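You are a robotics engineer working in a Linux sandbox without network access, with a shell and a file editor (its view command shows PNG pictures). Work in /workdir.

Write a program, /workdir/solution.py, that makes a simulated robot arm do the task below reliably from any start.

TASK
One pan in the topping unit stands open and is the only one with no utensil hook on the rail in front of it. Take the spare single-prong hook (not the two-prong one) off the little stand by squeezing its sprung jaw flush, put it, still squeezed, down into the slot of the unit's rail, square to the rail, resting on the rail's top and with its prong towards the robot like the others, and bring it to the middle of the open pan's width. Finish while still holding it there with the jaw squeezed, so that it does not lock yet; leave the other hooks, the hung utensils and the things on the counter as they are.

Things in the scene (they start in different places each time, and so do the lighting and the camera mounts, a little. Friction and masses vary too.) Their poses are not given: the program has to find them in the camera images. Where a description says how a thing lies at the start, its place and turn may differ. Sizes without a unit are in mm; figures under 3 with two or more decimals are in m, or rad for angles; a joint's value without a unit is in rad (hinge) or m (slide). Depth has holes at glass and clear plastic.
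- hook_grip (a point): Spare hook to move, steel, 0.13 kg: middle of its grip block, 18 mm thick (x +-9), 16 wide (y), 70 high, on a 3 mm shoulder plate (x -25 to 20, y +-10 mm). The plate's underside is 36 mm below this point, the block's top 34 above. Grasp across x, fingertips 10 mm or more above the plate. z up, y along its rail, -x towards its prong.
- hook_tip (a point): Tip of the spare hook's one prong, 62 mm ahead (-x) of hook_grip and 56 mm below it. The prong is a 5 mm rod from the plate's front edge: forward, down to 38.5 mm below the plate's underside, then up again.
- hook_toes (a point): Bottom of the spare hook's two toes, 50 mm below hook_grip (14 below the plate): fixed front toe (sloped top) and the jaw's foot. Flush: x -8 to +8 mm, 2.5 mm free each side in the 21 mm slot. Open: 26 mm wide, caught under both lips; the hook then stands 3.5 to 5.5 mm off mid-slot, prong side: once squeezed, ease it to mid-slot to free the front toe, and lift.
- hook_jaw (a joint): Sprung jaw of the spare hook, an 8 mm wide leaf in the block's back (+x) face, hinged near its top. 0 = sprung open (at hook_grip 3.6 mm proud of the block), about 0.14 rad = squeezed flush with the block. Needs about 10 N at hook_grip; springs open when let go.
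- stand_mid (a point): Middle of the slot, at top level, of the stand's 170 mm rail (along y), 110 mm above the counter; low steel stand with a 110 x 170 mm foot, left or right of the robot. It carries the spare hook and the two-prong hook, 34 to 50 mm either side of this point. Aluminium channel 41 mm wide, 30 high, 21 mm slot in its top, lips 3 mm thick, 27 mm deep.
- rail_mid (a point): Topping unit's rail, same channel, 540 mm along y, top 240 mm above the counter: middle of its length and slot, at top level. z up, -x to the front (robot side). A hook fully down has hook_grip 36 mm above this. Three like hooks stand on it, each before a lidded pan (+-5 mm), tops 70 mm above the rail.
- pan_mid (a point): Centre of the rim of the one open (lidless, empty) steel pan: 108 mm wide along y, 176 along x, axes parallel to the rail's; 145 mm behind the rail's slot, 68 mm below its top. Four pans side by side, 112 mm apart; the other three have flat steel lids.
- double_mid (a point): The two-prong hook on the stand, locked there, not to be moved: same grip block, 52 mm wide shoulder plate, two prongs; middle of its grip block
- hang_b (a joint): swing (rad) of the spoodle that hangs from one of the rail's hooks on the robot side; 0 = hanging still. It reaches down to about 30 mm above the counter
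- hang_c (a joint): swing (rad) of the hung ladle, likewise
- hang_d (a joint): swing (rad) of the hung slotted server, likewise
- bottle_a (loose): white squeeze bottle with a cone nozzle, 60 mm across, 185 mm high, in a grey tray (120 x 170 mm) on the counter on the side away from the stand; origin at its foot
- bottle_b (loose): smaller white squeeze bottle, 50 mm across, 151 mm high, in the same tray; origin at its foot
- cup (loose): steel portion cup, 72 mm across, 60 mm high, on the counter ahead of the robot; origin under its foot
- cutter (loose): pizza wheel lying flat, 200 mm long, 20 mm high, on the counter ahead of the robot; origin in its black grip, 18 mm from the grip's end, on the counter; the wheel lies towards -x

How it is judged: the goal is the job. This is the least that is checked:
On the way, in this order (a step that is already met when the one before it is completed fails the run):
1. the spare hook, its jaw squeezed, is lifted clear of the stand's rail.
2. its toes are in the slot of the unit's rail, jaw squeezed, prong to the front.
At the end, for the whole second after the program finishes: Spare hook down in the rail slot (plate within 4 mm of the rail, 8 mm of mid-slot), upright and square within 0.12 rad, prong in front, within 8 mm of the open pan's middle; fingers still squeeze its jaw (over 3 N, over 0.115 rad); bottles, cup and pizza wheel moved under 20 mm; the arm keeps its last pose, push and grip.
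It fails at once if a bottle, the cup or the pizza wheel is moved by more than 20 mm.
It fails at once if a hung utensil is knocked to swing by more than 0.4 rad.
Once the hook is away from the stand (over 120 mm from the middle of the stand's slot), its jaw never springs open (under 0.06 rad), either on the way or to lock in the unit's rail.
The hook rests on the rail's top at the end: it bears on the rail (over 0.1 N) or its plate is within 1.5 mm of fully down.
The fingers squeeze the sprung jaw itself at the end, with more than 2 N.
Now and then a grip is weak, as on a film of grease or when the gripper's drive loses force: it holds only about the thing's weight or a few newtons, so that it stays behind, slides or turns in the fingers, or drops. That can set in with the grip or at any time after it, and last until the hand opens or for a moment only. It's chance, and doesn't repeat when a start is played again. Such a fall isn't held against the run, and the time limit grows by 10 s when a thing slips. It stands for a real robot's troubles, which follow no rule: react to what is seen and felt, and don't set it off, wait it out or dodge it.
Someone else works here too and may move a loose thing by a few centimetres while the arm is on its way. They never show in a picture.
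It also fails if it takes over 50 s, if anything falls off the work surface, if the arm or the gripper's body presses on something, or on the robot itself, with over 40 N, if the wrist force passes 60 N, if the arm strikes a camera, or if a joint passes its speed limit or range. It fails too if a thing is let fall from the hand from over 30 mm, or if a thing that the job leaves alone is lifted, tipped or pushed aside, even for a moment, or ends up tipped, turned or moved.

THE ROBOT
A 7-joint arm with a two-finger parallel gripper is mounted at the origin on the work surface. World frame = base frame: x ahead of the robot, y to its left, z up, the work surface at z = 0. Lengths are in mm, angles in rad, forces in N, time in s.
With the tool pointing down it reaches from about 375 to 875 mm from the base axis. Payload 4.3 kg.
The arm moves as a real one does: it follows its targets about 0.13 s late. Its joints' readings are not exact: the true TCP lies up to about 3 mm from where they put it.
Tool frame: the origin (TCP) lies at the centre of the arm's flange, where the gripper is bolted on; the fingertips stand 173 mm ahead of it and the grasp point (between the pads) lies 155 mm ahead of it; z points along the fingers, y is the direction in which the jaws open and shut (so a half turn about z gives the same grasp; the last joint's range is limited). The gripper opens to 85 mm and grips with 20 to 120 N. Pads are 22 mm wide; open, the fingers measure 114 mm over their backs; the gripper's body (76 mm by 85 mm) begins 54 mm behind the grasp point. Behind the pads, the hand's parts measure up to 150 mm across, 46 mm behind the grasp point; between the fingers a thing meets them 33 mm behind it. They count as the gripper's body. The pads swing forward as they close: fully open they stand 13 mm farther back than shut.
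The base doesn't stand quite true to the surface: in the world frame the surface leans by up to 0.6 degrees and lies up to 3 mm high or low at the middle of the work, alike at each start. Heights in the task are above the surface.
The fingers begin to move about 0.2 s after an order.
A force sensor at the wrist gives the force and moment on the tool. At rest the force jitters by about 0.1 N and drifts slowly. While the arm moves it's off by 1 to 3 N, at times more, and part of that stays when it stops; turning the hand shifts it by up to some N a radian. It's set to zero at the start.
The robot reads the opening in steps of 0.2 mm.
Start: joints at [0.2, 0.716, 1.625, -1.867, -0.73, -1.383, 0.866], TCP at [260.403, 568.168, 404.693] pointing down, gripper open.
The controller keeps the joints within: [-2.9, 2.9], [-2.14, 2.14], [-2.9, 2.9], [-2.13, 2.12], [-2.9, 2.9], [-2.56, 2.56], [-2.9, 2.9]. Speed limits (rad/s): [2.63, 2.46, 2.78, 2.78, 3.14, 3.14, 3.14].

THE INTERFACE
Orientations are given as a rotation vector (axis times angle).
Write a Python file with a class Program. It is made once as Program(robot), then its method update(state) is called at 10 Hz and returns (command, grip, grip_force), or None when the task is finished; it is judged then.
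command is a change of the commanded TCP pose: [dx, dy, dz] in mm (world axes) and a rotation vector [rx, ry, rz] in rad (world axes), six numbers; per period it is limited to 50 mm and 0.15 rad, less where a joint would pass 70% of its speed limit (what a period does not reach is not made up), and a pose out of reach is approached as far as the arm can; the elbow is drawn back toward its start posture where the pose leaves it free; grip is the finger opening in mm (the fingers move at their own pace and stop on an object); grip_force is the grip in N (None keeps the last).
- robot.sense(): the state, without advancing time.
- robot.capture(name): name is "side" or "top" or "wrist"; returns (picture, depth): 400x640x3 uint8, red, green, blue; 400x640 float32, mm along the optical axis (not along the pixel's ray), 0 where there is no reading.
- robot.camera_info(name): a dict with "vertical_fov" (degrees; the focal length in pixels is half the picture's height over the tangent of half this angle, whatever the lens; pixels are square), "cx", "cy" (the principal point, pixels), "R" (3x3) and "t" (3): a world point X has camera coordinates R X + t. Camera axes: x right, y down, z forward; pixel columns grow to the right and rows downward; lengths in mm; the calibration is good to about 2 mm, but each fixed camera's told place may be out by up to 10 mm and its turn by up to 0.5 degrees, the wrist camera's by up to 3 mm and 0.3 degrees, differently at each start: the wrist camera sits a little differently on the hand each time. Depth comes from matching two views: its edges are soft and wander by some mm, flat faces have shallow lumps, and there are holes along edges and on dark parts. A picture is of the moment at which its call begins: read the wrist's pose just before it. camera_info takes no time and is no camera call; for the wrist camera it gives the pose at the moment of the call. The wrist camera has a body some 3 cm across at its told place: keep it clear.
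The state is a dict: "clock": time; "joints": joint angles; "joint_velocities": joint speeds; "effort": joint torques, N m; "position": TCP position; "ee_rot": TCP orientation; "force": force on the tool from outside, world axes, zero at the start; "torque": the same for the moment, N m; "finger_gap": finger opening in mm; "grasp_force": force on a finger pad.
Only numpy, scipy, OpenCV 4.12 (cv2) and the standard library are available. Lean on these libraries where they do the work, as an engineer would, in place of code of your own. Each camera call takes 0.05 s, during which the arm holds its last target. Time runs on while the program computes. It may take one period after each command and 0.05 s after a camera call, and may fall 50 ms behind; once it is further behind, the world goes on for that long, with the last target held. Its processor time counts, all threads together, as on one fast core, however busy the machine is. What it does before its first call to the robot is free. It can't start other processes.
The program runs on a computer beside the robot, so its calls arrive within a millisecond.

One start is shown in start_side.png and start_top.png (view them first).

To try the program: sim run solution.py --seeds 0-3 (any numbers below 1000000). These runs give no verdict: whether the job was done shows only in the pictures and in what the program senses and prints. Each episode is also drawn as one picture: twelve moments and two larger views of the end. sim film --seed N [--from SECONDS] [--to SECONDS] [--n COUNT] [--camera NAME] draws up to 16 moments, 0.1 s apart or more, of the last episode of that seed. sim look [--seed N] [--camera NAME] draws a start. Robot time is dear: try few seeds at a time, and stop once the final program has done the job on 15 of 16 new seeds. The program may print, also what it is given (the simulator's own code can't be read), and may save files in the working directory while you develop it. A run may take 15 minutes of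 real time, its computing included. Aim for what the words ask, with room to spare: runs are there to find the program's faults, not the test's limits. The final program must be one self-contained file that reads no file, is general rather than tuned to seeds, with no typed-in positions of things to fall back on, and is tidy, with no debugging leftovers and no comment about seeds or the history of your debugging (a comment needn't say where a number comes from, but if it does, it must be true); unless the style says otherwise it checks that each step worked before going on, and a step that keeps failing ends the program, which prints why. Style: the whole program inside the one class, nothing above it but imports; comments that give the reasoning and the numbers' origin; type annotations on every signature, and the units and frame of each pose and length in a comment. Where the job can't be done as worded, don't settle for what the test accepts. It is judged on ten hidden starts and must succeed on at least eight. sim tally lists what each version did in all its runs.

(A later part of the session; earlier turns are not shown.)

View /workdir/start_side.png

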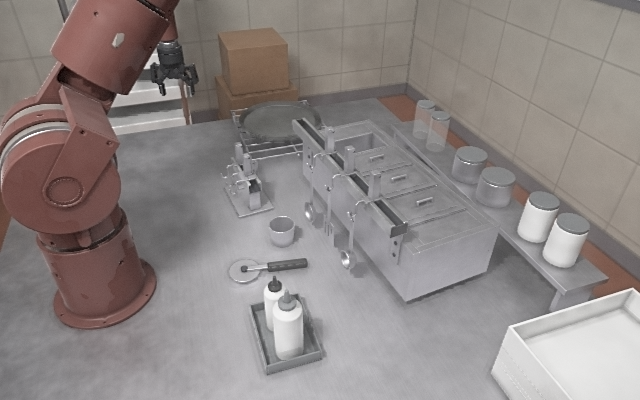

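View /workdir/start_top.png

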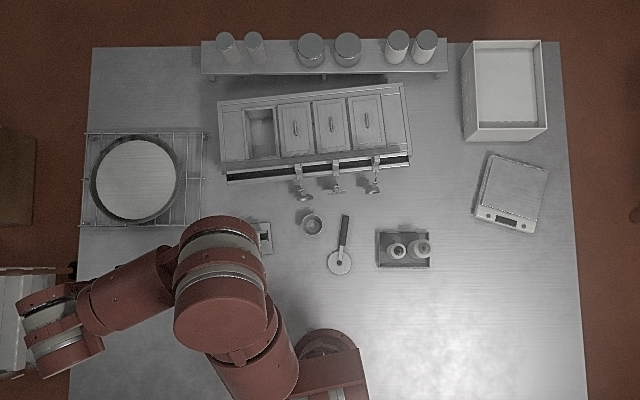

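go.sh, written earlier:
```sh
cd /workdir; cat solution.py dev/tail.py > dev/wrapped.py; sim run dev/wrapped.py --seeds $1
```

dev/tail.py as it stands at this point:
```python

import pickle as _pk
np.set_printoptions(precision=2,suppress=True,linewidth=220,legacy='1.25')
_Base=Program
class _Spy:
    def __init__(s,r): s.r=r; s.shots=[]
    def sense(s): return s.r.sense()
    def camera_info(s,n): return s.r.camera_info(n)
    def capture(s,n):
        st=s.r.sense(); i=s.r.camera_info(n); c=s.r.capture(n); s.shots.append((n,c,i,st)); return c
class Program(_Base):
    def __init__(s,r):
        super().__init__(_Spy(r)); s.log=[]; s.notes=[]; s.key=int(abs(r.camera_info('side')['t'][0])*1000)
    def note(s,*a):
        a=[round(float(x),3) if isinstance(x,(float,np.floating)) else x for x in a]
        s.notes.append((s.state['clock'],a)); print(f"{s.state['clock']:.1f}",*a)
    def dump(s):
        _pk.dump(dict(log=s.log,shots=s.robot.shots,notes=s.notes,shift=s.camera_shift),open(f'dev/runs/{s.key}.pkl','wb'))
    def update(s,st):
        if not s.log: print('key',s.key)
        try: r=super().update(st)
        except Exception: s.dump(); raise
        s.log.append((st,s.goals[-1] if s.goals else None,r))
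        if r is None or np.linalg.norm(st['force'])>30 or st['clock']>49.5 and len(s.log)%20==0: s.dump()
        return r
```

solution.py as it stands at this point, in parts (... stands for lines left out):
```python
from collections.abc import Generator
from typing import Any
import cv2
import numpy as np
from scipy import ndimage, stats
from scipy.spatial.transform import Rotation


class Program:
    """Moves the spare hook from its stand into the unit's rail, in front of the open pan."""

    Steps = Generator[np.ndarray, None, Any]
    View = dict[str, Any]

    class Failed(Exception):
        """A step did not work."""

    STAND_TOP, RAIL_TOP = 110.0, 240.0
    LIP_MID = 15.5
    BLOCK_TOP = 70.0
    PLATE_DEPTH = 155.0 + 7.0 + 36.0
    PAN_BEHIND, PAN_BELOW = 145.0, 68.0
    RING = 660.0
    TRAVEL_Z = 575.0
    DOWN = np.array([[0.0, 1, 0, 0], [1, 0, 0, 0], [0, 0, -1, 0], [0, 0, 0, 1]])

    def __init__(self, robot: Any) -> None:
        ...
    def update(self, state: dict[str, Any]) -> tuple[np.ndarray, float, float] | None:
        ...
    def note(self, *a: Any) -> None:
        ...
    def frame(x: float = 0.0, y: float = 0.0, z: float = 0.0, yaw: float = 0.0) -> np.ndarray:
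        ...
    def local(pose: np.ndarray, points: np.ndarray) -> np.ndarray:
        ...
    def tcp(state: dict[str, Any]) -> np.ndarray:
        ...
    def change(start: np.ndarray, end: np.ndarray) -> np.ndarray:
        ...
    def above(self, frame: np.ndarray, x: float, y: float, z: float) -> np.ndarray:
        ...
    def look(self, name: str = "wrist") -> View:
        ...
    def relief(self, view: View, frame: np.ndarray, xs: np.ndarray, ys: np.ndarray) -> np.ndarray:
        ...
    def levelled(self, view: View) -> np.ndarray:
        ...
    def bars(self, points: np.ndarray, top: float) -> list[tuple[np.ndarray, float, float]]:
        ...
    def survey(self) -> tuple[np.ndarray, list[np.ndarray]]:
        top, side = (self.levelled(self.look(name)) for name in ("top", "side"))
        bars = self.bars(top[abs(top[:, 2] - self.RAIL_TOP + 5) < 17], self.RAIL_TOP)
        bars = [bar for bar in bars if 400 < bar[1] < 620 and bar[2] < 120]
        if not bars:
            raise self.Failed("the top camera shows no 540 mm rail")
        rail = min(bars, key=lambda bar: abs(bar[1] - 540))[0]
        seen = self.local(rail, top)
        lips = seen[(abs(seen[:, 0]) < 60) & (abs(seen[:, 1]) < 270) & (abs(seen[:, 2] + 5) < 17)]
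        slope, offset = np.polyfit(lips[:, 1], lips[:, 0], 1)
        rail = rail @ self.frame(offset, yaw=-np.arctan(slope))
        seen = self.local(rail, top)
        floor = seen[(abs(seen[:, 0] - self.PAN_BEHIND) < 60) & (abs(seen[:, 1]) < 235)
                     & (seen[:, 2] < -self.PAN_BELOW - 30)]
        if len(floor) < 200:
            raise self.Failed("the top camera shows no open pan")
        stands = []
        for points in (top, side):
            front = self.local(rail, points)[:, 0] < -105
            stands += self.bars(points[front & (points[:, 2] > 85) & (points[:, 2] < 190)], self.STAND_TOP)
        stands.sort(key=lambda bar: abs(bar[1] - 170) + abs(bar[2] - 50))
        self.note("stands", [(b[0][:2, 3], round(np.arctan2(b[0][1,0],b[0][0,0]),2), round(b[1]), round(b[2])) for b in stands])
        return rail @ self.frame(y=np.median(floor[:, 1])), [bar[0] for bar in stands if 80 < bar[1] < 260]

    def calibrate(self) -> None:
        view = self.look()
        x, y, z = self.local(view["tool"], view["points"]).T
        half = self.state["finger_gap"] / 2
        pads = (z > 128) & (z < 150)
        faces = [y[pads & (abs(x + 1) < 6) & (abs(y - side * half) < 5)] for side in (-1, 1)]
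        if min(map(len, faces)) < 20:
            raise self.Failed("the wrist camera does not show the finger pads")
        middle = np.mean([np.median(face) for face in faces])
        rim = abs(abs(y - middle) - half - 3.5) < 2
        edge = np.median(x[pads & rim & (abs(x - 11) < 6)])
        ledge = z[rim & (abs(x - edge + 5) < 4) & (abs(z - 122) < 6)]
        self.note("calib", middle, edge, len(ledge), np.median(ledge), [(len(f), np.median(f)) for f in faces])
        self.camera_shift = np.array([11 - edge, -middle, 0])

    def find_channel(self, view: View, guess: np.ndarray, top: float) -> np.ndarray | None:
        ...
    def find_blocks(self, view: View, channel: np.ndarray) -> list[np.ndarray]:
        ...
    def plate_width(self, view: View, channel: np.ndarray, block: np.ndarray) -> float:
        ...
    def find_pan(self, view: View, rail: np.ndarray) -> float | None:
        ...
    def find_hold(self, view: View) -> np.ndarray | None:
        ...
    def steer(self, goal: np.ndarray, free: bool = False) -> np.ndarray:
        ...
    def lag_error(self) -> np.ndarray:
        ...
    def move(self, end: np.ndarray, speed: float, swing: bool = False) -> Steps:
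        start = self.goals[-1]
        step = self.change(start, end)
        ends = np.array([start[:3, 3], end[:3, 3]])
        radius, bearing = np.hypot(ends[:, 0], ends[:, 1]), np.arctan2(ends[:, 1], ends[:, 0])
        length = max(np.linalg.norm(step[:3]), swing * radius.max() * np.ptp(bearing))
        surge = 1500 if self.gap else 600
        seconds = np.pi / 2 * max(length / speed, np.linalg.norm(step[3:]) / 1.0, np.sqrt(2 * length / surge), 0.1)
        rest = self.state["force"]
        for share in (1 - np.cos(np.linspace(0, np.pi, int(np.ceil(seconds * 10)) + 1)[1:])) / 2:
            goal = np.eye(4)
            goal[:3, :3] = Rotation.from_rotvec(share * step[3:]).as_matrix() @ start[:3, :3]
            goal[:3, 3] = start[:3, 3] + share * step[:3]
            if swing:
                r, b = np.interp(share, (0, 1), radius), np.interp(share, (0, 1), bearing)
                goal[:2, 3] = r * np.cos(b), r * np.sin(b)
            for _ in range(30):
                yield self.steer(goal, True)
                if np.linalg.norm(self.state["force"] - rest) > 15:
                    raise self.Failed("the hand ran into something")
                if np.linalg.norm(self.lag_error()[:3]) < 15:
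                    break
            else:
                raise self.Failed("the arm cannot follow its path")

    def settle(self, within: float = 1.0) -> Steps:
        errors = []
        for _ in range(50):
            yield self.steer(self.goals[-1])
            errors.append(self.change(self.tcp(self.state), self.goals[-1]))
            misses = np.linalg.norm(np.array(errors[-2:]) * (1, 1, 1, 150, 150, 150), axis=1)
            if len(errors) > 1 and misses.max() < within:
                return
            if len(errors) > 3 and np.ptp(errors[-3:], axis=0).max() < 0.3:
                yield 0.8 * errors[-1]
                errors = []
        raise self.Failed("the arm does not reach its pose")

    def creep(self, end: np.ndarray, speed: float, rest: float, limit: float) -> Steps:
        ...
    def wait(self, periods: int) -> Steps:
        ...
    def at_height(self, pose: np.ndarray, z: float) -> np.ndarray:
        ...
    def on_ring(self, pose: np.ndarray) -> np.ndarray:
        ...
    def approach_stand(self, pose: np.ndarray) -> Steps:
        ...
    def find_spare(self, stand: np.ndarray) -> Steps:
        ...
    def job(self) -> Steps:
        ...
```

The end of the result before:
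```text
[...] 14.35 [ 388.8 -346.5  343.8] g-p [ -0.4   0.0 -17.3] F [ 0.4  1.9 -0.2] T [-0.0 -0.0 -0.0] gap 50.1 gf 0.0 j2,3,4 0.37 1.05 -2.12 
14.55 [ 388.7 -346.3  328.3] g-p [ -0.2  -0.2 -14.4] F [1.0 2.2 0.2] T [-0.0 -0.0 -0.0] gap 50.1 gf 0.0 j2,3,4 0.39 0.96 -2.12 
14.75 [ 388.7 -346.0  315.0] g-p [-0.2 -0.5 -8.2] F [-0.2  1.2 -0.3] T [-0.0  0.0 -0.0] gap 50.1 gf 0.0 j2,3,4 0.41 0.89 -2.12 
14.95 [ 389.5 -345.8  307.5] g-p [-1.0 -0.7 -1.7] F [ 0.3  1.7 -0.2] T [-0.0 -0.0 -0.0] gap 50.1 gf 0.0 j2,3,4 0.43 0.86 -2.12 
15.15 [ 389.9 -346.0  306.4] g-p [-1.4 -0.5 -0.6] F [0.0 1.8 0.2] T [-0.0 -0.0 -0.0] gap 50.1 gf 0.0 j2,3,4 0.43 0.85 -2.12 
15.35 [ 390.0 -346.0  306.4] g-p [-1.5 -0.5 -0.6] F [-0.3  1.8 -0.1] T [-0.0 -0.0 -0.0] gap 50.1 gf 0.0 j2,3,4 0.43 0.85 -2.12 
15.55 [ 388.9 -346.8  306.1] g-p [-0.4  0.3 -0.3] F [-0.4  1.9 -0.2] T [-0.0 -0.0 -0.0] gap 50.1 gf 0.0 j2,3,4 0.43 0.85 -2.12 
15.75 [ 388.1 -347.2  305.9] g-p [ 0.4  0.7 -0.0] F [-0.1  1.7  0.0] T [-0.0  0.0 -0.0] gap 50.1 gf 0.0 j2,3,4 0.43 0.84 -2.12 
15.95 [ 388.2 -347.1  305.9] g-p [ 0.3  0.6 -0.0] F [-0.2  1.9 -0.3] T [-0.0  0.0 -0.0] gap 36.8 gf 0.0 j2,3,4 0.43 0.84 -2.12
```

```bash
cd /workdir; cat > solution.py <<'E'
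from collections.abc import Generator
from typing import Any

import cv2
import numpy as np
from scipy import ndimage
from scipy.spatial.transform import Rotation


class Program:
    """Moves the spare hook from its stand into the unit's rail, in front of the open pan.

    The fixed cameras only say roughly where things are; all that must fit the slot's 2.5 mm
    of play is measured with the wrist camera, against the gripper's own pads.

    Lengths are in mm, angles in rad, forces in N, times in s. A pose or frame is a 4x4 matrix
    in the world frame unless its comment names another. A channel frame (stand or rail) has its
    origin mid-slot at top level, y along the slot, z up and -x towards the robot. The hook frame
    has the same axes and its origin under the plate's middle, so a seated hook's frame is a
    channel frame. Steps are generators that yield one command per 0.1 s period.
    """

    Steps = Generator[np.ndarray, None, Any]
    View = dict[str, np.ndarray]

    class Failed(Exception):
        """A step did not work; the message says why."""

    # Sizes from the task's description.
    STAND_TOP, RAIL_TOP = 110.0, 240.0   # channel tops above the counter
    LIP_MID = 15.5                       # mid-slot to mid-lip: (21 + 41) / 4
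    BLOCK_TOP = 70.0                     # hook frame z of the grip block's top
    PAN_BEHIND, PAN_BELOW = 145.0, 68.0  # pan rim's centre, behind and below the rail's slot
    # TCP above the hook frame when gripping: 155 to the grasp point, 36 from hook_grip to the
    # plate, and 7 more so that the block's top (34 up) stays 6 clear of the palm (33 up).
    GRIP_HEIGHT = 155.0 + 7.0 + 36.0
    # World z of the TCP for travel: the prong hangs 237 below it and the rail's hooks reach 310,
    # which leaves 48 for a hook that has slid down in the fingers.
    TRAVEL_Z = 595.0
    # Distance from the base axis for swings. Much nearer, the shoulder passes through upright
    # and the elbow ends up in a posture that cannot reach down to the stand.
    RING = 660.0
    # The jaw needs 10 N. A light grip lets the pads slide if the hook snags in a slot.
    LIGHT, FIRM, HARDEST = 25.0, 60.0, 120.0
    OPEN = 50.0  # finger gap: 14 clear on each side of the block with its jaw out
    # Tool frame in the hook frame, less the height: fingers down, jaws across x, camera on +y.
    DOWN = np.array([[0.0, 1, 0, 0], [1, 0, 0, 0], [0, 0, -1, 0], [0, 0, 0, 1]])

    def __init__(self, robot: Any) -> None:
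        self.robot = robot
        self.state: dict[str, Any] = {}
        self.gap, self.squeeze = 85.0, self.LIGHT
        self.goals: list[np.ndarray] = []  # the last three commanded TCP poses, newest last
        self.camera_shift = np.zeros(3)    # true minus told place of the wrist camera, tool frame
        self.carrying = False
        self.insecure = False              # the present grip was felt weak or seen to slip
        self.steps = self.job()

    def update(self, state: dict[str, Any]) -> tuple[np.ndarray, float, float] | None:
        self.state = state
        try:
            if self.carrying:
                self.watch_grip()
            return next(self.steps), self.gap, self.squeeze
        except StopIteration:
            print(f"The hook is seated and held, at {state['clock']:.1f} s.")
        except self.Failed as why:
            print(f"Giving up at {state['clock']:.1f} s: {why}.")
        return None

    # ---------------------------------------------------------------- the job

    def job(self) -> Steps:
        self.goals = [self.tcp(self.state)] * 3
        self.calibrate()
        rail, stands = self.survey()
        self.gap = self.OPEN
        seat = yield from self.find_spare(stands)
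        yield from self.take(seat)
        yield from self.carry(rail)
        yield from self.place(rail)

    def find_spare(self, stands: list[np.ndarray]) -> Steps:
        """Inspects the likeliest stands (rough channel frames); returns the one at the spare hook."""
        for stand in stands[:3]:
            # The camera sits 65 to +y of the tool, so from y = -30 both hooks show clear of the
            # fingers; 305 up, the fingertips pass 60 over the blocks and any bottle.
            yield from self.approach(self.above(stand, 0, -30, 305))
            for _ in range(3):
                view = self.look()
                channel = self.find_channel(view, stand, self.STAND_TOP)
                blocks = [] if channel is None else self.find_blocks(view, channel)
                if not blocks:
                    break
                # The shoulder plates tell the hooks apart: 20 wide against 52.
                widths = [self.plate_width(view, channel, block) for block in blocks]
                if len(blocks) == 2 and 12 < min(widths) < 28 and max(widths) > 36:
                    return channel @ self.frame(y=blocks[int(np.argmin(widths))][1])
                stand = channel @ self.frame(y=np.mean(blocks, axis=0)[1])
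                yield from self.move(self.above(stand, 0, -35, 290), 150)
                yield from self.settle(4.0)
        raise self.Failed("no stand with a single and a two-prong hook was found")

    def take(self, seat: np.ndarray) -> Steps:
        """Lifts the hook just clear of the stand (seat: channel frame at the hook) in a sound grip.

        The stand is the only place where the jaw may be let go, so a poor grip is renewed here.
        """
        aim = -0.3  # channel x to lift at; to the front, where a snag meets the toe's sloped top
        for _ in range(5):
            # Look again from straight above (fingertips 20 over the block): the error in the
            # joints' readings changes with the arm's posture.
            yield from self.move(self.above(seat, -2, 0, 262), 150)
            yield from self.settle(3.0)
            view = self.look()
            trimmed = self.trim_channel(view, seat)
            seat = seat if trimmed is None else trimmed
            blocks = [block for block in self.find_blocks(view, seat) if abs(block[1]) < 25]
            if not blocks:
                raise self.Failed("the spare hook no longer stands in the stand")
            seat = seat @ self.frame(y=blocks[0][1])
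            # The block stands at about x = -4.5 and its jaw 5 proud at the pad's lower edge, so
            # from x = -2 both pads meet the hook together.
            yield from self.move(self.above(seat, -2, 0, self.GRIP_HEIGHT), 100)
            yield from self.settle(1.2)
            rest = self.state["force"][2]
            self.gap, self.squeeze = 0.0, self.LIGHT
            yield from self.wait(6)  # 0.2 s until the fingers start, 0.3 s to shut
            if self.jaw_flush() and not self.grip_weak():
                # Rising while easing over keeps the plate from dragging on the stand's top.
                free = yield from self.creep(self.above(seat, aim, 0, self.GRIP_HEIGHT + 2), 6, rest, 12)
                if free:
                    free = yield from self.creep(self.above(seat, aim, 0, self.GRIP_HEIGHT + 14), 10, rest, 12)
                if free:
                    yield from self.move(self.above(seat, 0, 0, self.GRIP_HEIGHT + 24), 50)
                    yield from self.wait(2)
                else:
                    aim = -1.5 if aim > -1 else 1.0  # a toe caught: try the slot's other side next
                hold = self.find_hold(self.look())
                if free and hold is not None and self.slip(hold) < 3 and not self.grip_weak():
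                    return
                # Stand it down again; one that is not seen in the hand stayed where it was.
                yield from self.lower(seat, self.nominal_hold() if hold is None else hold)
            print(f"Poor grip at {self.state['clock']:.1f} s: taking the hook again.")
            self.gap = self.OPEN
            yield from self.wait(5)
        raise self.Failed("the hook does not come out of the stand in a sound grip")

    def carry(self, rail: np.ndarray) -> Steps:
        """Carries the hook over the other hooks to above rail (rough channel frame at the pan)."""
        self.carrying, self.squeeze = True, self.FIRM
        over = self.at_height(rail @ self.DOWN, self.TRAVEL_Z)
        yield from self.move(self.at_height(self.goals[-1], self.TRAVEL_Z), 250)
        self.check_hold(self.look())
        yield from self.move(self.on_ring(self.goals[-1]), 400)
        yield from self.move(self.on_ring(over), 400, swing=True)
        yield from self.move(over, 300)
        # Toes 30 over the rail: more than the top camera can be out.
        hold = self.check_hold(self.look())
        yield from self.move(self.holding(rail, hold, 45), 200)
        yield from self.settle(4.0)

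    def place(self, rail: np.ndarray) -> Steps:
        """Seats the hook in rail (rough channel frame at the pan) and checks the result by eye."""
        for _ in range(4):
            view = self.look()
            hold = self.check_hold(view)
            rail = self.find_place(view, rail)
            # Toes 7 over the lips, where the arm's wander of up to 2 mm can die down harmlessly.
            yield from self.move(self.holding(rail, hold, 21), 100)
            yield from self.settle(1.5)
            view = self.look()
            hold = self.check_hold(view)
            rail = self.find_place(view, rail)
            if not self.insecure:
                self.squeeze = self.LIGHT
            if (yield from self.lower(rail, hold)):
                view = self.look()
                hook = view["tool"] @ self.check_hold(view)
                error = np.linalg.inv(self.find_place(view, rail)) @ hook
                # Half of what the task allows, or less.
                if ((abs(error[:3, 3]) < (4, 4, 1.2)).all() and self.jaw_flush()
                        and Rotation.from_matrix(error[:3, :3]).magnitude() < 0.06):
                    return
            print(f"The hook is not seated at {self.state['clock']:.1f} s: lifting it to try again.")
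            clear = self.holding(rail, self.check_hold(self.look()), 21)
            yield from self.creep(self.at_height(self.goals[-1], clear[2, 3]), 12, self.state["force"][2], 30)
            yield from self.wait(2)
        raise self.Failed("the hook does not go down into the rail's slot")

    def lower(self, channel: np.ndarray, hold: np.ndarray) -> Steps:
        """Lowers the hook (hold: its pose in the tool frame) onto channel; True if it rests there."""
        def height() -> float:
            """Of the plate above the channel, unless the hook has slid since hold was seen."""
            return float(self.local(channel, (self.tcp(self.state) @ hold)[:3, 3])[2])

        rest = self.state["force"][2]
        # Contact is as stiff as 70 N/mm and the arm lags, so go slowly where the toes could meet
        # the lips (plate 14 up) and more slowly still where the plate lands.
        for z, speed in ((11, 7), (2, 12)):
            if height() > z and not (yield from self.creep(self.holding(channel, hold, z), speed, rest, 5)):
                return False
        yield from self.creep(self.holding(channel, hold, -2), 1.5, rest, 2)
        calm = 0
        for _ in range(30):
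            push = self.state["force"][2] - rest
            # A weak grip slides down the block with little more push than the hook's 1.3 N weight.
            least = 3.0 if height() > -1 else 1.0
            calm = calm + 1 if least < push < 18 else 0
            if calm == 5:
                return True
            rise = 0.0 if calm else np.clip(0.012 * (push - 8), -0.1, 0.3)
            yield self.steer(self.frame(z=rise) @ self.goals[-1])
        return bool(1 < self.state["force"][2] - rest < 30)

    # ---------------------------------------------------------------- the grip

    def jaw_flush(self) -> bool:
        """The pads are on the 18 mm block itself, so its jaw is pressed in."""
        return bool(16.5 < self.state["finger_gap"] < 18.6)

    def grip_weak(self) -> bool:
        """The pads press clearly less than the lightest grip ever ordered."""
        return bool(self.state["grasp_force"] < 0.85 * self.LIGHT)

    def watch_grip(self) -> None:
        if self.state["finger_gap"] < 12:
            raise self.Failed("the hook fell out of the hand")
        if self.grip_weak():
            self.secure()

    def secure(self) -> None:
        """Away from the stand the hand must stay shut: squeeze harder and move more gently."""
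        if not self.insecure:
            print(f"The grip is giving way at {self.state['clock']:.1f} s: going on gently.")
        self.insecure, self.squeeze = True, self.HARDEST

    def nominal_hold(self) -> np.ndarray:
        """The hook's pose in the tool frame when gripped as planned."""
        return self.frame(z=self.GRIP_HEIGHT) @ self.DOWN

    def slip(self, hold: np.ndarray) -> float:
        """How far the plate is from its planned place; hold is the hook's pose in the tool frame."""
        return float(np.linalg.norm(hold[:3, 3] - self.nominal_hold()[:3, 3]))

    def check_hold(self, view: View) -> np.ndarray:
        """The carried hook's pose in the tool frame."""
        hold = self.find_hold(view)
        if hold is None:
            raise self.Failed("the hook is not seen between the fingers")
        if self.slip(hold) > 4:
            self.secure()
        return hold

    # ---------------------------------------------------------------- moving

    def steer(self, goal: np.ndarray, free: bool = False) -> np.ndarray:
        """The command that takes the TCP's target to goal.

        In free space it also makes up what the controller drops at a joint's limit. Errors under
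        2.5 mm are left alone: that is joint friction, and chasing it makes the arm hunt.
        """
        command = self.change(self.goals[-1], goal)
        if free:
            error = self.lag_error()
            stride = abs(self.change(self.goals[-3], self.goals[-1]))
            slack = np.repeat([2.5 + 0.15 * stride[:3].max(), 0.008 + 0.15 * stride[3:].max()], 3)
            command += 0.25 * (error - error.clip(-slack, slack))
        self.goals = self.goals[-2:] + [goal]
        return command

    def lag_error(self) -> np.ndarray:
        """From the TCP to where it should be, 0.13 s behind its targets; as a command."""
        now = self.tcp(self.state)
        return 0.7 * self.change(now, self.goals[-2]) + 0.3 * self.change(now, self.goals[-3])

    def move(self, end: np.ndarray, speed: float, swing: bool = False) -> Steps:
        """Moves the TCP to end at up to speed (mm/s), straight or in a swing about the base axis."""
        start = self.goals[-1]
        step = self.change(start, end)
        ends = np.array([start[:2, 3], end[:2, 3]])
        radius, bearing = np.hypot(*ends.T), np.arctan2(ends[:, 1], ends[:, 0])
        # A turn counts as 500 mm a radian, which keeps it under 1 rad/s.
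        length = max(np.linalg.norm(step[:3]), 500 * np.linalg.norm(step[3:]),
                     swing * radius.max() * np.ptp(bearing), 0.1)
        # mm/s^2; with the hook in hand, 6 % or 3 % of its weight is all that a move adds.
        surge = 1200 if self.gap else 300 if self.insecure else 600
        speed = min(speed, np.sqrt(length * surge))
        seconds = length / speed + speed / surge
        periods = int(np.ceil(seconds * 10))
        times = (np.arange(periods) + 0.5) / periods * seconds
        speeds = np.minimum(speed, surge * np.minimum(times, seconds - times))
        rest = self.state["force"]
        for share in np.cumsum(speeds) / speeds.sum():
            goal = self.between(start, step, share)
            if swing:
                r, b = np.interp(share, (0, 1), radius), np.interp(share, (0, 1), bearing)
                goal[:2, 3] = r * np.cos(b), r * np.sin(b)
            for _ in range(30):  # the path waits for an arm that has fallen behind
                yield self.steer(goal, free=True)
                if np.linalg.norm(self.state["force"] - rest) > 15:
                    raise self.Failed("the hand ran into something")
                if np.linalg.norm(self.lag_error()[:3]) < 15:
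                    break
            else:
                raise self.Failed("the arm cannot follow its path")

    def settle(self, within: float) -> Steps:
        """Waits until the fingertips are within so many mm of their target."""
        errors: list[np.ndarray] = []
        for _ in range(60):
            yield self.steer(self.goals[-1], free=True)
            errors.append(self.change(self.tcp(self.state), self.goals[-1]))
            misses = np.linalg.norm(np.array(errors[-2:]) * np.repeat([1, 173], 3), axis=1)
            if len(errors) > 1 and misses.max() < within:
                return
            if len(errors) > 3 and np.ptp(errors[-3:], axis=0).max() < 0.3:
                yield 0.8 * errors[-1]  # at rest and still off: the target itself has shifted
                errors = []
        raise self.Failed("the arm does not reach its pose")

    def creep(self, end: np.ndarray, speed: float, rest: float, limit: float) -> Steps:
        """Moves up or down to end at speed (mm/s); False if stopped by a force against the motion
        of over limit, counted from the vertical force rest."""
        start = self.goals[-1]
        step = self.change(start, end)
        periods = max(1, int(np.ceil(np.linalg.norm(step[:3]) / speed * 10)))
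        for period in range(periods):
            yield self.steer(self.between(start, step, (period + 1) / periods))
            if (rest - self.state["force"][2]) * np.sign(step[2]) > limit:
                return False
        return True

    def wait(self, periods: int) -> Steps:
        for _ in range(periods):
            yield self.steer(self.goals[-1])

    def approach(self, pose: np.ndarray) -> Steps:
        """Brings the TCP to pose, over the stand, low and from the side.

        The stand is so near the base that the elbow meets its limit. Coming in low from far out,
        the elbow swivels the way that gains reach; coming down from above, it can jam.
        """
        gate = self.frame(x=-50) @ pose  # set back to pass wide of the end of the unit's rail
        gate[1, 3] = np.copysign(np.sqrt(max(self.RING ** 2 - gate[0, 3] ** 2, 0)), pose[1, 3])
        if gate[1, 3] * self.goals[-1][1, 3] < 0:  # on the unit's other side: swing over it
            yield from self.move(self.on_ring(self.goals[-1]), 450)
            yield from self.move(self.on_ring(gate), 450, swing=True)
        yield from self.move(gate, 450)
        yield from self.move(pose, 160)
        yield from self.settle(5.0)

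    # ---------------------------------------------------------------- seeing

    def look(self, name: str = "wrist") -> View:
        """A depth picture as world points and as an image of world z, with the camera's matrix
        and the poses of camera and tool."""
        tool = self.tcp(self.robot.sense())
        info = self.robot.camera_info(name)
        depth = cv2.medianBlur(self.robot.capture(name)[1], 3)  # closes one-pixel holes
        focal = depth.shape[0] / 2 / np.tan(np.radians(info["vertical_fov"]) / 2)
        lens = np.array([[focal, 0, info["cx"]], [0, focal, info["cy"]], [0, 0, 1]])
        camera = np.eye(4)
        camera[:3, :3] = info["R"].T
        camera[:3, 3] = -info["R"].T @ info["t"]
        if name == "wrist":
            camera[:3, 3] += tool[:3, :3] @ self.camera_shift
        else:  # from afar, soft edges trail false points behind each thing
            depth[cv2.dilate(depth, np.ones((3, 3), np.uint8)) - depth > 25] = 0
        rows, columns = np.indices(depth.shape, np.float32)
        cloud = cv2.transform(cv2.merge([columns * depth, rows * depth, depth]),
                              np.c_[camera[:3, :3] @ np.linalg.inv(lens), camera[:3, 3]])
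        return {"points": cloud[depth > 0], "heights": np.where(depth > 0, cloud[..., 2], np.nan),
                "lens": lens, "camera": camera, "tool": tool}

    def relief(self, view: View, frame: np.ndarray, xs: np.ndarray, ys: np.ndarray) -> np.ndarray:
        """For a grid on the level plane of frame (a row for each y): the height over that plane of
        what is seen there. About 0 on a surface, less through a gap, more if hidden, NaN if unseen."""
        to_pixels = view["lens"] @ (np.linalg.inv(view["camera"]) @ frame)[:3, [0, 1, 3]]
        pixels = cv2.perspectiveTransform(np.dstack(np.meshgrid(xs, ys)), to_pixels).astype(np.float32)
        return cv2.remap(view["heights"], pixels, None, cv2.INTER_NEAREST, borderValue=np.nan) - frame[2, 3]

    def calibrate(self) -> None:
        """Finds the wrist camera's sideways error (up to 3 mm) from the open pads: in the tool
        frame their faces lie evenly about y = 0 and their edges at x = 11."""
        for _ in range(3):
            view = self.look()
            x, y, z = self.local(view["tool"], view["points"]).T
            half = self.state["finger_gap"] / 2
            pads = (z > 128) & (z < 150)  # fully open, the pads end at z = 160
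            faces = [y[pads & (abs(x + 1) < 6) & (abs(y - side * half) < 5)] for side in (-1, 1)]
            if min(map(len, faces)) < 20:
                continue
            middle = np.mean([np.median(face) for face in faces])
            edges = x[pads & (abs(abs(y - middle) - half - 3.5) < 2) & (abs(x - 11) < 6)]
            if len(edges) >= 20:
                self.camera_shift = np.array([11 - np.median(edges), -middle, 0])
                return
        raise self.Failed("the wrist camera does not show the finger pads")

    def survey(self) -> tuple[np.ndarray, list[np.ndarray]]:
        """Rough channel frames: the rail's at the open pan, and the likely stands', best first."""
        top, side = (self.levelled(self.look(name)) for name in ("top", "side"))
        channel = top[abs(top[:, 2] - self.RAIL_TOP + 5) < 17]  # from afar the slot blurs the top down
        bars = [bar for bar in self.bars(channel, self.RAIL_TOP) if 400 < bar[1] < 620 and bar[2] < 120]
        if not bars:
            raise self.Failed("the top camera shows no 540 mm rail")
        rail = min(bars, key=lambda bar: abs(bar[1] - 540))[0]
        # The prongs skew the outline; a line through all the points is truer.
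        seen = self.local(rail, channel)
        seen = seen[(abs(seen[:, 0]) < 60) & (abs(seen[:, 1]) < 270)]
        slope, offset = np.polyfit(seen[:, 1], seen[:, 0], 1)
        rail = rail @ self.frame(offset, yaw=-np.arctan(slope))
        # In the row of pans (4 x 112 long), only the open one shows anything well below the rims.
        seen = self.local(rail, top)
        floor = seen[(abs(seen[:, 0] - self.PAN_BEHIND) < 60) & (abs(seen[:, 1]) < 235)
                     & (seen[:, 2] < -self.PAN_BELOW - 30)]
        if len(floor) < 200:
            raise self.Failed("the top camera shows no open pan")
        # The arm can hide the stand from above, hence both cameras. It is sought in front of the
        # hung utensils and above the cup; its 170 mm length ranks it before the bottles.
        stands = []
        for points in (top, side):
            tall = (self.local(rail, points)[:, 0] < -105) & (points[:, 2] > 85) & (points[:, 2] < 190)
            stands += [bar for bar in self.bars(points[tall], self.STAND_TOP) if 80 < bar[1] < 260]
        stands.sort(key=lambda bar: abs(bar[1] - 170) + abs(bar[2] - 50))
        return rail @ self.frame(y=np.median(floor[:, 1])), [bar[0] for bar in stands]

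    def levelled(self, view: View) -> np.ndarray:
        """The points ahead of the robot and near enough to matter: world x, y, height over the counter."""
        points = view["points"]
        reach = np.hypot(points[:, 0], points[:, 1])
        points = points[(points[:, 0] > 150) & (reach > 250) & (reach < 950)].astype(float)
        basis = np.c_[points[:, :2], np.ones(len(points))]
        heights = points[:, 2]
        for band in (30, 10, 5):
            flat = np.flatnonzero(abs(heights) < band)[::10]
            heights = points[:, 2] - basis @ np.linalg.lstsq(basis[flat], points[flat, 2], rcond=None)[0]
        return np.c_[points[:, :2], heights]

    def bars(self, points: np.ndarray, top: float) -> list[tuple[np.ndarray, float, float]]:
        """Each cluster of world points as (frame at height top with y along it, length, width)."""
        if not len(points):
            return []
        cells = ((points[:, :2] - points[:, :2].min(0)) // 6).astype(int)
        grid = np.zeros(cells.max(0) + 1, bool)
        grid[tuple(cells.T)] = True
        labels = ndimage.label(ndimage.binary_dilation(grid, iterations=2))[0][tuple(cells.T)]
        found = []
        for label in np.flatnonzero(np.bincount(labels) >= 40):
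            (x, y), sides, angle = cv2.minAreaRect(points[labels == label, :2].astype(np.float32))
            yaw = np.radians(angle) + (np.pi / 2 if sides[0] > sides[1] else 0)
            yaw = (yaw + np.pi / 2) % np.pi - np.pi / 2  # so that -x faces the robot
            found.append((self.frame(x, y, top, yaw), max(sides), min(sides)))
        return found

    def find_channel(self, view: View, guess: np.ndarray, top: float) -> np.ndarray | None:
        """The frame of a channel, top above the counter, within 50 mm and 0.5 rad of guess."""
        points = view["points"][::3]
        seen = self.local(guess, points)
        spread = np.hypot(seen[:, 0], seen[:, 1])
        counter = points[(spread < 300) & (abs(points[:, 2]) < 15), 2]
        if len(counter) < 100:
            return None
        level = np.median(counter) + top - guess[2, 3]
        flat = seen[(spread < 130) & (abs(seen[:, 2] - level) < 4), :2]
        # Hough search for two 10 mm lips with nothing between or beside them.
        profile = np.where(abs(abs(np.arange(-30, 31)) - self.LIP_MID) < 5, 1.0, -0.5)
        yaws = np.arange(-0.5, 0.5, 0.01)
        counts = [np.histogram(flat @ (np.cos(yaw), np.sin(yaw)), 161, (-80.5, 80.5))[0] for yaw in yaws]
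        votes = np.array([np.correlate(count, profile, "valid") for count in counts])
        best, offset = np.unravel_index(votes.argmax(), votes.shape)
        return self.trim_channel(view, guess @ self.frame(z=level, yaw=yaws[best]) @ self.frame(offset - 50.0))

    def trim_channel(self, view: View, channel: np.ndarray) -> np.ndarray | None:
        """Refines a channel frame that is good to a few mm, from the cross-sections in which both
        lips show whole and the slot is open; the lips' soft edges then cancel."""
        xs, ys = np.arange(-26, 26.1, 0.25), np.arange(-130, 130.1, 1.0)
        for _ in range(3):
            relief = self.relief(view, channel, xs, ys)
            lips = [(abs(relief) < 4) & (side * xs > 6) for side in (-1, 1)]
            whole = np.all([abs(lip.sum(1) * 0.25 - 10) < 2.5 for lip in lips], axis=0)
            rows = whole & ~(relief > 6).any(1) & ~(relief[:, abs(xs) < 6] > -8).any(1)
            if rows.sum() < 15:
                return None
            middles = np.mean([lip[rows] @ xs / lip[rows].sum(1) for lip in lips], axis=0)
            # A short stretch says too little about the direction.
            slope, offset = np.polyfit(ys[rows], middles, 1) if np.std(ys[rows]) > 20 else (0, middles.mean())
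            rise = np.median(relief[rows][(lips[0] | lips[1])[rows]])
            channel = channel @ self.frame(offset, 0, rise, -np.arctan(slope))
        return channel

    def find_blocks(self, view: View, channel: np.ndarray) -> list[np.ndarray]:
        """x, y in the channel frame of each grip block's top (18 x 16 = 288 mm^2) seen on it."""
        xs, ys = np.arange(-30, 30, 0.5), np.arange(-150, 150, 0.5)
        relief = self.relief(view, channel @ self.frame(z=self.BLOCK_TOP), xs, ys)
        _, _, shapes, centres = cv2.connectedComponentsWithStats((abs(relief) < 3.5).astype(np.uint8))
        return [np.array([xs[0], ys[0]]) + centre * 0.5 for shape, centre in zip(shapes[1:], centres[1:])
                if 200 < shape[cv2.CC_STAT_AREA] * 0.25 < 420]

    def plate_width(self, view: View, channel: np.ndarray, block: np.ndarray) -> float:
        """Width of the plate under block (x, y in the channel frame), where it overhangs the front."""
        plate = channel @ self.frame(block[0], block[1], 3)
        relief = self.relief(view, plate, np.arange(-23, -19.9, 0.5), np.arange(-34, 34.0))
        return float(((abs(relief) < 2).mean(1) > 0.4).sum())

    def find_place(self, view: View, guess: np.ndarray) -> np.ndarray:
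        """The rail's channel frame at the middle of the open pan's width, near guess."""
        for _ in range(3):
            rail = self.find_channel(view, guess, self.RAIL_TOP)
            if rail is not None:
                ys = np.arange(-100, 100, 0.5)
                rims = rail @ self.frame(self.PAN_BEHIND, 0, -self.PAN_BELOW)
                relief = self.relief(view, rims, np.arange(-60, 40.0, 2), ys)
                # The opening is the pan's 108 less its rim, which must show on both sides.
                for (run,) in ndimage.find_objects(ndimage.label((relief < -4).mean(1) > 0.5)[0]):
                    sides = relief[np.clip([run.start - 8, run.stop + 7], 0, len(ys) - 1)]
                    if 75 < np.ptp(ys[run]) < 108 and ((abs(sides) < 5).mean(1) > 0.5).all():
                        return rail @ self.frame(y=ys[run].mean())
            view = self.look()
        raise self.Failed("the wrist camera does not show the rail and the open pan")

    def find_hold(self, view: View) -> np.ndarray | None:
        """The hook's pose in the tool frame. The pads leave it free only to slide and turn in
        their own plane, which the block's side and top, seen between them, pin down."""
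        seen = self.local(view["tool"], view["points"])
        # Tool x and z from the grasp point, between the palm (z = 122) and the plate.
        profile = seen[(abs(seen[:, 1]) < 5) & (abs(seen[:, 0]) < 45) & (abs(seen[:, 2] - 168) < 47)]
        profile = profile[:, [0, 2]] - (0, 155)
        # Hough search for the side, then a line fit to it.
        leans = np.arange(-0.8, 0.8, 0.02)
        across = [profile @ (np.cos(lean), -np.sin(lean)) for lean in leans]
        counts = np.array([np.histogram(distances, 60, (-30, 30))[0] for distances in across])
        votes = counts[:, 1:] + counts[:, :-1]
        best, offset = np.unravel_index(votes.argmax(), votes.shape)
        face = profile[abs(across[best] - (offset - 29)) < 1.5]
        if len(face) < 150 or np.ptp(face[:, 1]) < 25:
            return None
        lean = np.arctan(np.polyfit(face[:, 1], face[:, 0], 1)[0])
        out, down = np.array([np.cos(lean), -np.sin(lean)]), np.array([np.sin(lean), np.cos(lean)])
        axis = np.median(face @ out) - 8  # the block is 16 wide
        start = np.percentile(face @ down, 1)
        top = (profile @ down)[(abs(profile @ out - axis) < 5) & (abs(profile @ down - start) < 5)]
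        if len(top) < 30:
            return None
        hold = np.eye(4)
        hold[:3, :3] = Rotation.from_rotvec((0, lean, 0)).as_matrix()
        hold[[0, 2], 3] = axis * out + (np.median(top) + self.BLOCK_TOP) * down + (0, 155)
        return hold @ self.DOWN

    # ---------------------------------------------------------------- geometry

    @staticmethod
    def frame(x: float = 0.0, y: float = 0.0, z: float = 0.0, yaw: float = 0.0) -> np.ndarray:
        """A level frame at x, y, z, turned by yaw, in whatever frame it is applied to."""
        c, s = np.cos(yaw), np.sin(yaw)
        return np.array([[c, -s, 0, x], [s, c, 0, y], [0, 0, 1, z], [0, 0, 0, 1.0]])

    @staticmethod
    def local(pose: np.ndarray, points: np.ndarray) -> np.ndarray:
        """World points in the frame of pose."""
        return (points - pose[:3, 3]) @ pose[:3, :3]

    @staticmethod
    def tcp(state: dict[str, Any]) -> np.ndarray:
        """The measured pose of the TCP."""
        pose = np.eye(4)
        pose[:3, :3] = Rotation.from_rotvec(state["ee_rot"]).as_matrix()
        pose[:3, 3] = state["position"]
        return pose

    @staticmethod
    def change(start: np.ndarray, end: np.ndarray) -> np.ndarray:
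        """From one pose to another, as a command: shift and rotation vector in world axes."""
        turn = Rotation.from_matrix(end[:3, :3] @ start[:3, :3].T).as_rotvec()
        return np.r_[end[:3, 3] - start[:3, 3], turn]

    @staticmethod
    def between(start: np.ndarray, step: np.ndarray, share: float) -> np.ndarray:
        """The pose that a share (0 to 1) of the command step leads to from start."""
        pose = np.eye(4)
        pose[:3, :3] = Rotation.from_rotvec(share * step[3:]).as_matrix() @ start[:3, :3]
        pose[:3, 3] = start[:3, 3] + share * step[:3]
        return pose

    def above(self, channel: np.ndarray, x: float, y: float, z: float) -> np.ndarray:
        """The TCP pose at x, y, z in the channel frame, pointing down with the jaws across the slot."""
        return channel @ self.frame(x, y, z) @ self.DOWN

    def holding(self, channel: np.ndarray, hold: np.ndarray, z: float) -> np.ndarray:
        """The TCP pose that has the hook (hold: its pose in the tool frame) upright, z over channel."""
        return channel @ self.frame(z=z) @ np.linalg.inv(hold)

    def at_height(self, pose: np.ndarray, z: float) -> np.ndarray:
        """pose, moved up or down to world height z."""
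        return self.frame(z=z - pose[2, 3]) @ pose

    def on_ring(self, pose: np.ndarray) -> np.ndarray:
        """pose, moved out to the swinging radius and up to the travel height."""
        pose = self.at_height(pose, self.TRAVEL_Z)
        pose[:2, 3] *= self.RING / np.hypot(*pose[:2, 3])
        return pose
E
python3 - <<'E'
s=open('/workdir/dev/tail.py').read()
s=s.replace("    def dump(s):",'''    def find_hold(s,v):
        h=super().find_hold(v); s.lasth=h
        if h is None or s.slip(h)>2.0: s.note('hold',None if h is None else (h[[0,2],3],round(float(np.arctan2(-h[0,2],-h[2,2])),3)),'gf',s.state['grasp_force'])
        return h
    def find_place(s,v,g):
        r=super().find_place(v,g); s.err=np.linalg.inv(r)@v['tool']@s.lasth; return r
    def take(s,seat):
        s.note('take',seat[:3,3],np.arctan2(seat[1,0],seat[0,0])); yield from super().take(seat); s.note('taken')
    def lower(s,c,h):
        t=s.state['clock']; r=s.state['force'][2]; ok=yield from super().lower(c,h); s.note('lower from',t,ok,'push',s.state['force'][2]-r); return ok
    def dump(s):''')
s=s.replace("        if r is None or","        if r is None: s.note('end',getattr(s,'err',np.eye(4))[:3,3],'gf',st['grasp_force'],'j2min',min(l[0]['joints'][1] for l in s.log),'j7min',min(l[0]['joints'][6] for l in s.log))\n        if r is None or")
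open('/workdir/dev/tail.py','w').write(s)
E
sed -i 's/565/595/g; s/RR=680/RR=660/' dev/c.py; (cd dev; python3 c.py | grep -e over -e ' in ' -e grasp -e '^[0-9]'); sh dev/go.sh 10-17 | grep -v -e drawn -e printed
```

```text
355 220 -50 -0.3
  hover    n=3 err 0.0 speed 0.6 [ 0.5   0.19  0.09 -2.13 -0.02 -0.82 -0.67]
  grasp    n=18 err 0.0 speed 0.2 [ 0.71  0.39 -0.17 -2.13  0.11 -0.63 -0.81]
  over     n=3 err 0.0 speed 1.2 [-1.44  0.49  1.85 -1.61 -0.47 -1.66 -1.17]
  in       n=23 err 0.0 speed 0.2 [-1.37  0.61  1.7  -1.91 -0.62 -1.37 -1.07]
355 -220 50 0.3
  hover    n=14 err 0.0 speed 0.8 [-0.4   0.19  0.09 -2.13 -0.02 -0.82 -2.17]
  grasp    n=18 err 0.0 speed 0.2 [-0.19  0.39 -0.17 -2.13  0.11 -0.63 -2.3 ]
  over     n=3 err 0.0 speed 1.0 [-0.73  0.41  1.73 -1.6  -0.41 -1.61 -0.57]
  in       n=23 err 0.0 speed 0.2 [-0.68  0.6   1.69 -1.9  -0.61 -1.36 -0.39]
400 -350 -50 0.3
  hover    n=3 err 0.0 speed 0.2 [-1.84  0.66  1.72 -2.08 -0.69 -1.27 -1.71]
  grasp    n=18 err 0.0 speed 0.5 [-1.7   0.67  1.45 -2.13 -0.78 -1.07 -1.71]
  over     n=3 err 0.0 speed 1.0 [-0.74  0.44  1.79 -1.61 -0.43 -1.63 -0.53]
  in       n=23 err 0.0 speed 0.2 [-0.68  0.6   1.7  -1.91 -0.61 -1.37 -0.39]
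380 -280 -40 0.3
  hover    n=3 err 0.0 speed 1.0 [-1.43  0.25  1.06 -2.13 -0.28 -0.9  -2.08]
  grasp    n=18 err 0.0 speed 0.4 [-1.11  0.39  0.66 -2.13 -0.35 -0.73 -2.09]
  over     n=3 err 0.0 speed 1.1 [-0.74  0.43  1.77 -1.61 -0.43 -1.62 -0.54]
  in       n=23 err 0.0 speed 0.2 [-0.68  0.6   1.7  -1.91 -0.61 -1.37 -0.39]
380 280 40 -0.3
  hover    n=13 err 0.8 speed 0.5 [-0.03  0.25  1.06 -2.13 -0.28 -0.9  -0.08]
  grasp    n=18 err 0.0 speed 0.4 [ 0.29  0.39  0.66 -2.13 -0.35 -0.73 -0.09]
  over     n=3 err 0.0 speed 1.1 [-1.45  0.53  1.91 -1.62 -0.51 -1.7  -1.13]
  in       n=23 err 0.0 speed 0.2 [-1.37  0.61  1.71 -1.91 -0.62 -1.37 -1.07]
400 350 50 0.3
  hover    n=14 err 0.0 speed 0.4 [-0.18  0.53  1.51 -2.05 -0.59 -1.13 -0.28]
  grasp    n=18 err 0.0 speed 0.2 [-0.13  0.67  1.45 -2.13 -0.78 -1.07 -0.14]
  over     n=3 err 0.0 speed 1.2 [-0.85  0.46  1.88 -1.64 -0.44 -1.64 -0.54]
  in       n=23 err 0.0 speed 0.2 [-0.76  0.58  1.72 -1.93 -0.59 -1.35 -0.44]
seed 10: ran (32.45 s)
  peaks (forces smoothed over 0.04 s; joint_speed as a share of its limit): {'wrist_N': 11.0, 'joint_speed': 0.63}
    key 516557
    3.5 take [361.52 231.87 108.31] -0.149
    9.8 hold (array([ -0.9 , 201.91]), 0.017) gf 31.816
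    14.2 lower from 9.85 True push 12.16
    Poor grip at 14.2 s: taking the hook again.
    19.8 taken
    31.1 lower from 26.95 True push 9.325
    The hook is seated and held, at 31.1 s.
    31.1 end [-0.09  0.02 -0.41] gf 65.023 j2min 0.004 j7min -0.848
seed 11: ran (26.65 s)
  peaks (forces smoothed over 0.04 s; joint_speed as a share of its limit): {'wrist_N': 13.57, 'joint_speed': 0.61}
    key 508536
    7.5 take [ 369.98 -300.44  105.92] -0.181
    13.3 taken
    25.3 lower from 21.15 True push 13.849
    The hook is seated and held, at 25.3 s.
    25.3 end [ 0.27  0.82 -0.2 ] gf 65.752 j2min -0.052 j7min -1.894
seed 12: ran (26.55 s)
  peaks (forces smoothed over 0.04 s; joint_speed as a share of its limit): {'wrist_N': 6.44, 'joint_speed': 0.66}
    key 485475
    7.8 take [ 386.05 -286.38  108.36] 0.262
    12.8 taken
    25.2 lower from 20.75 True push 7.178
    The hook is seated and held, at 25.2 s.
    25.2 end [-0.27 -0.55 -0.23] gf 64.749 j2min 0.029 j7min -2.287
seed 13: ran (22.35 s)
  peaks (forces smoothed over 0.04 s; joint_speed as a share of its limit): {'wrist_N': 7.41, 'joint_speed': 0.63}
    key 493801
    3.8 take [386.69 188.1  110.67] -0.11
    9.8 taken
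    21.0 lower from 16.85 True push 6.827
    The hook is seated and held, at 21.0 s.
    21.0 end [-0.3  -0.61 -0.44] gf 64.554 j2min -0.006 j7min -1.012
seed 14: ran (22.75 s)
  peaks (forces smoothed over 0.04 s; joint_speed as a share of its limit): {'wrist_N': 6.49, 'joint_speed': 0.6}
    key 506336
    3.5 take [403.44 310.16 108.97] -0.202
    8.9 taken
    21.4 lower from 16.55 True push 7.182
    The hook is seated and held, at 21.4 s.
    21.4 end [ 0.65  0.81 -0.08] gf 64.832 j2min 0.065 j7min -0.936
seed 15: ran (22.15 s)
  peaks (forces smoothed over 0.04 s; joint_speed as a share of its limit): {'wrist_N': 7.89, 'joint_speed': 0.65}
    key 505230
    3.5 take [372.24 218.56 110.94] -0.181
    8.4 taken
    20.8 lower from 16.35 True push 8.175
    The hook is seated and held, at 20.8 s.
    20.8 end [-0.41  0.17 -0.1 ] gf 64.918 j2min -0.007 j7min -1.131
seed 16: ran (28.05 s)
  peaks (forces smoothed over 0.04 s; joint_speed as a share of its limit): {'wrist_N': 7.93, 'joint_speed': 0.76}
    key 486025
    7.2 take [ 371.63 -322.79  109.06] 0.274
    14.2 taken
    26.7 lower from 22.25 True push 7.62
    The hook is seated and held, at 26.7 s.
    26.7 end [ 0.06  0.89 -0.23] gf 64.843 j2min 0.038 j7min -2.356
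seed 17: ran (23.65 s)
  peaks (forces smoothed over 0.04 s; joint_speed as a share of its limit): {'wrist_N': 20.73, 'joint_speed': 0.62}
    key 474662
    3.4 take [390.07 337.79 112.01] -0.137
    10.3 taken
    22.3 lower from 17.85 True push 7.121
    The hook is seated and held, at 22.3 s.
    22.3 end [-0.01  1.61 -0.45] gf 64.705 j2min 0.075 j7min -0.83
8 run
```

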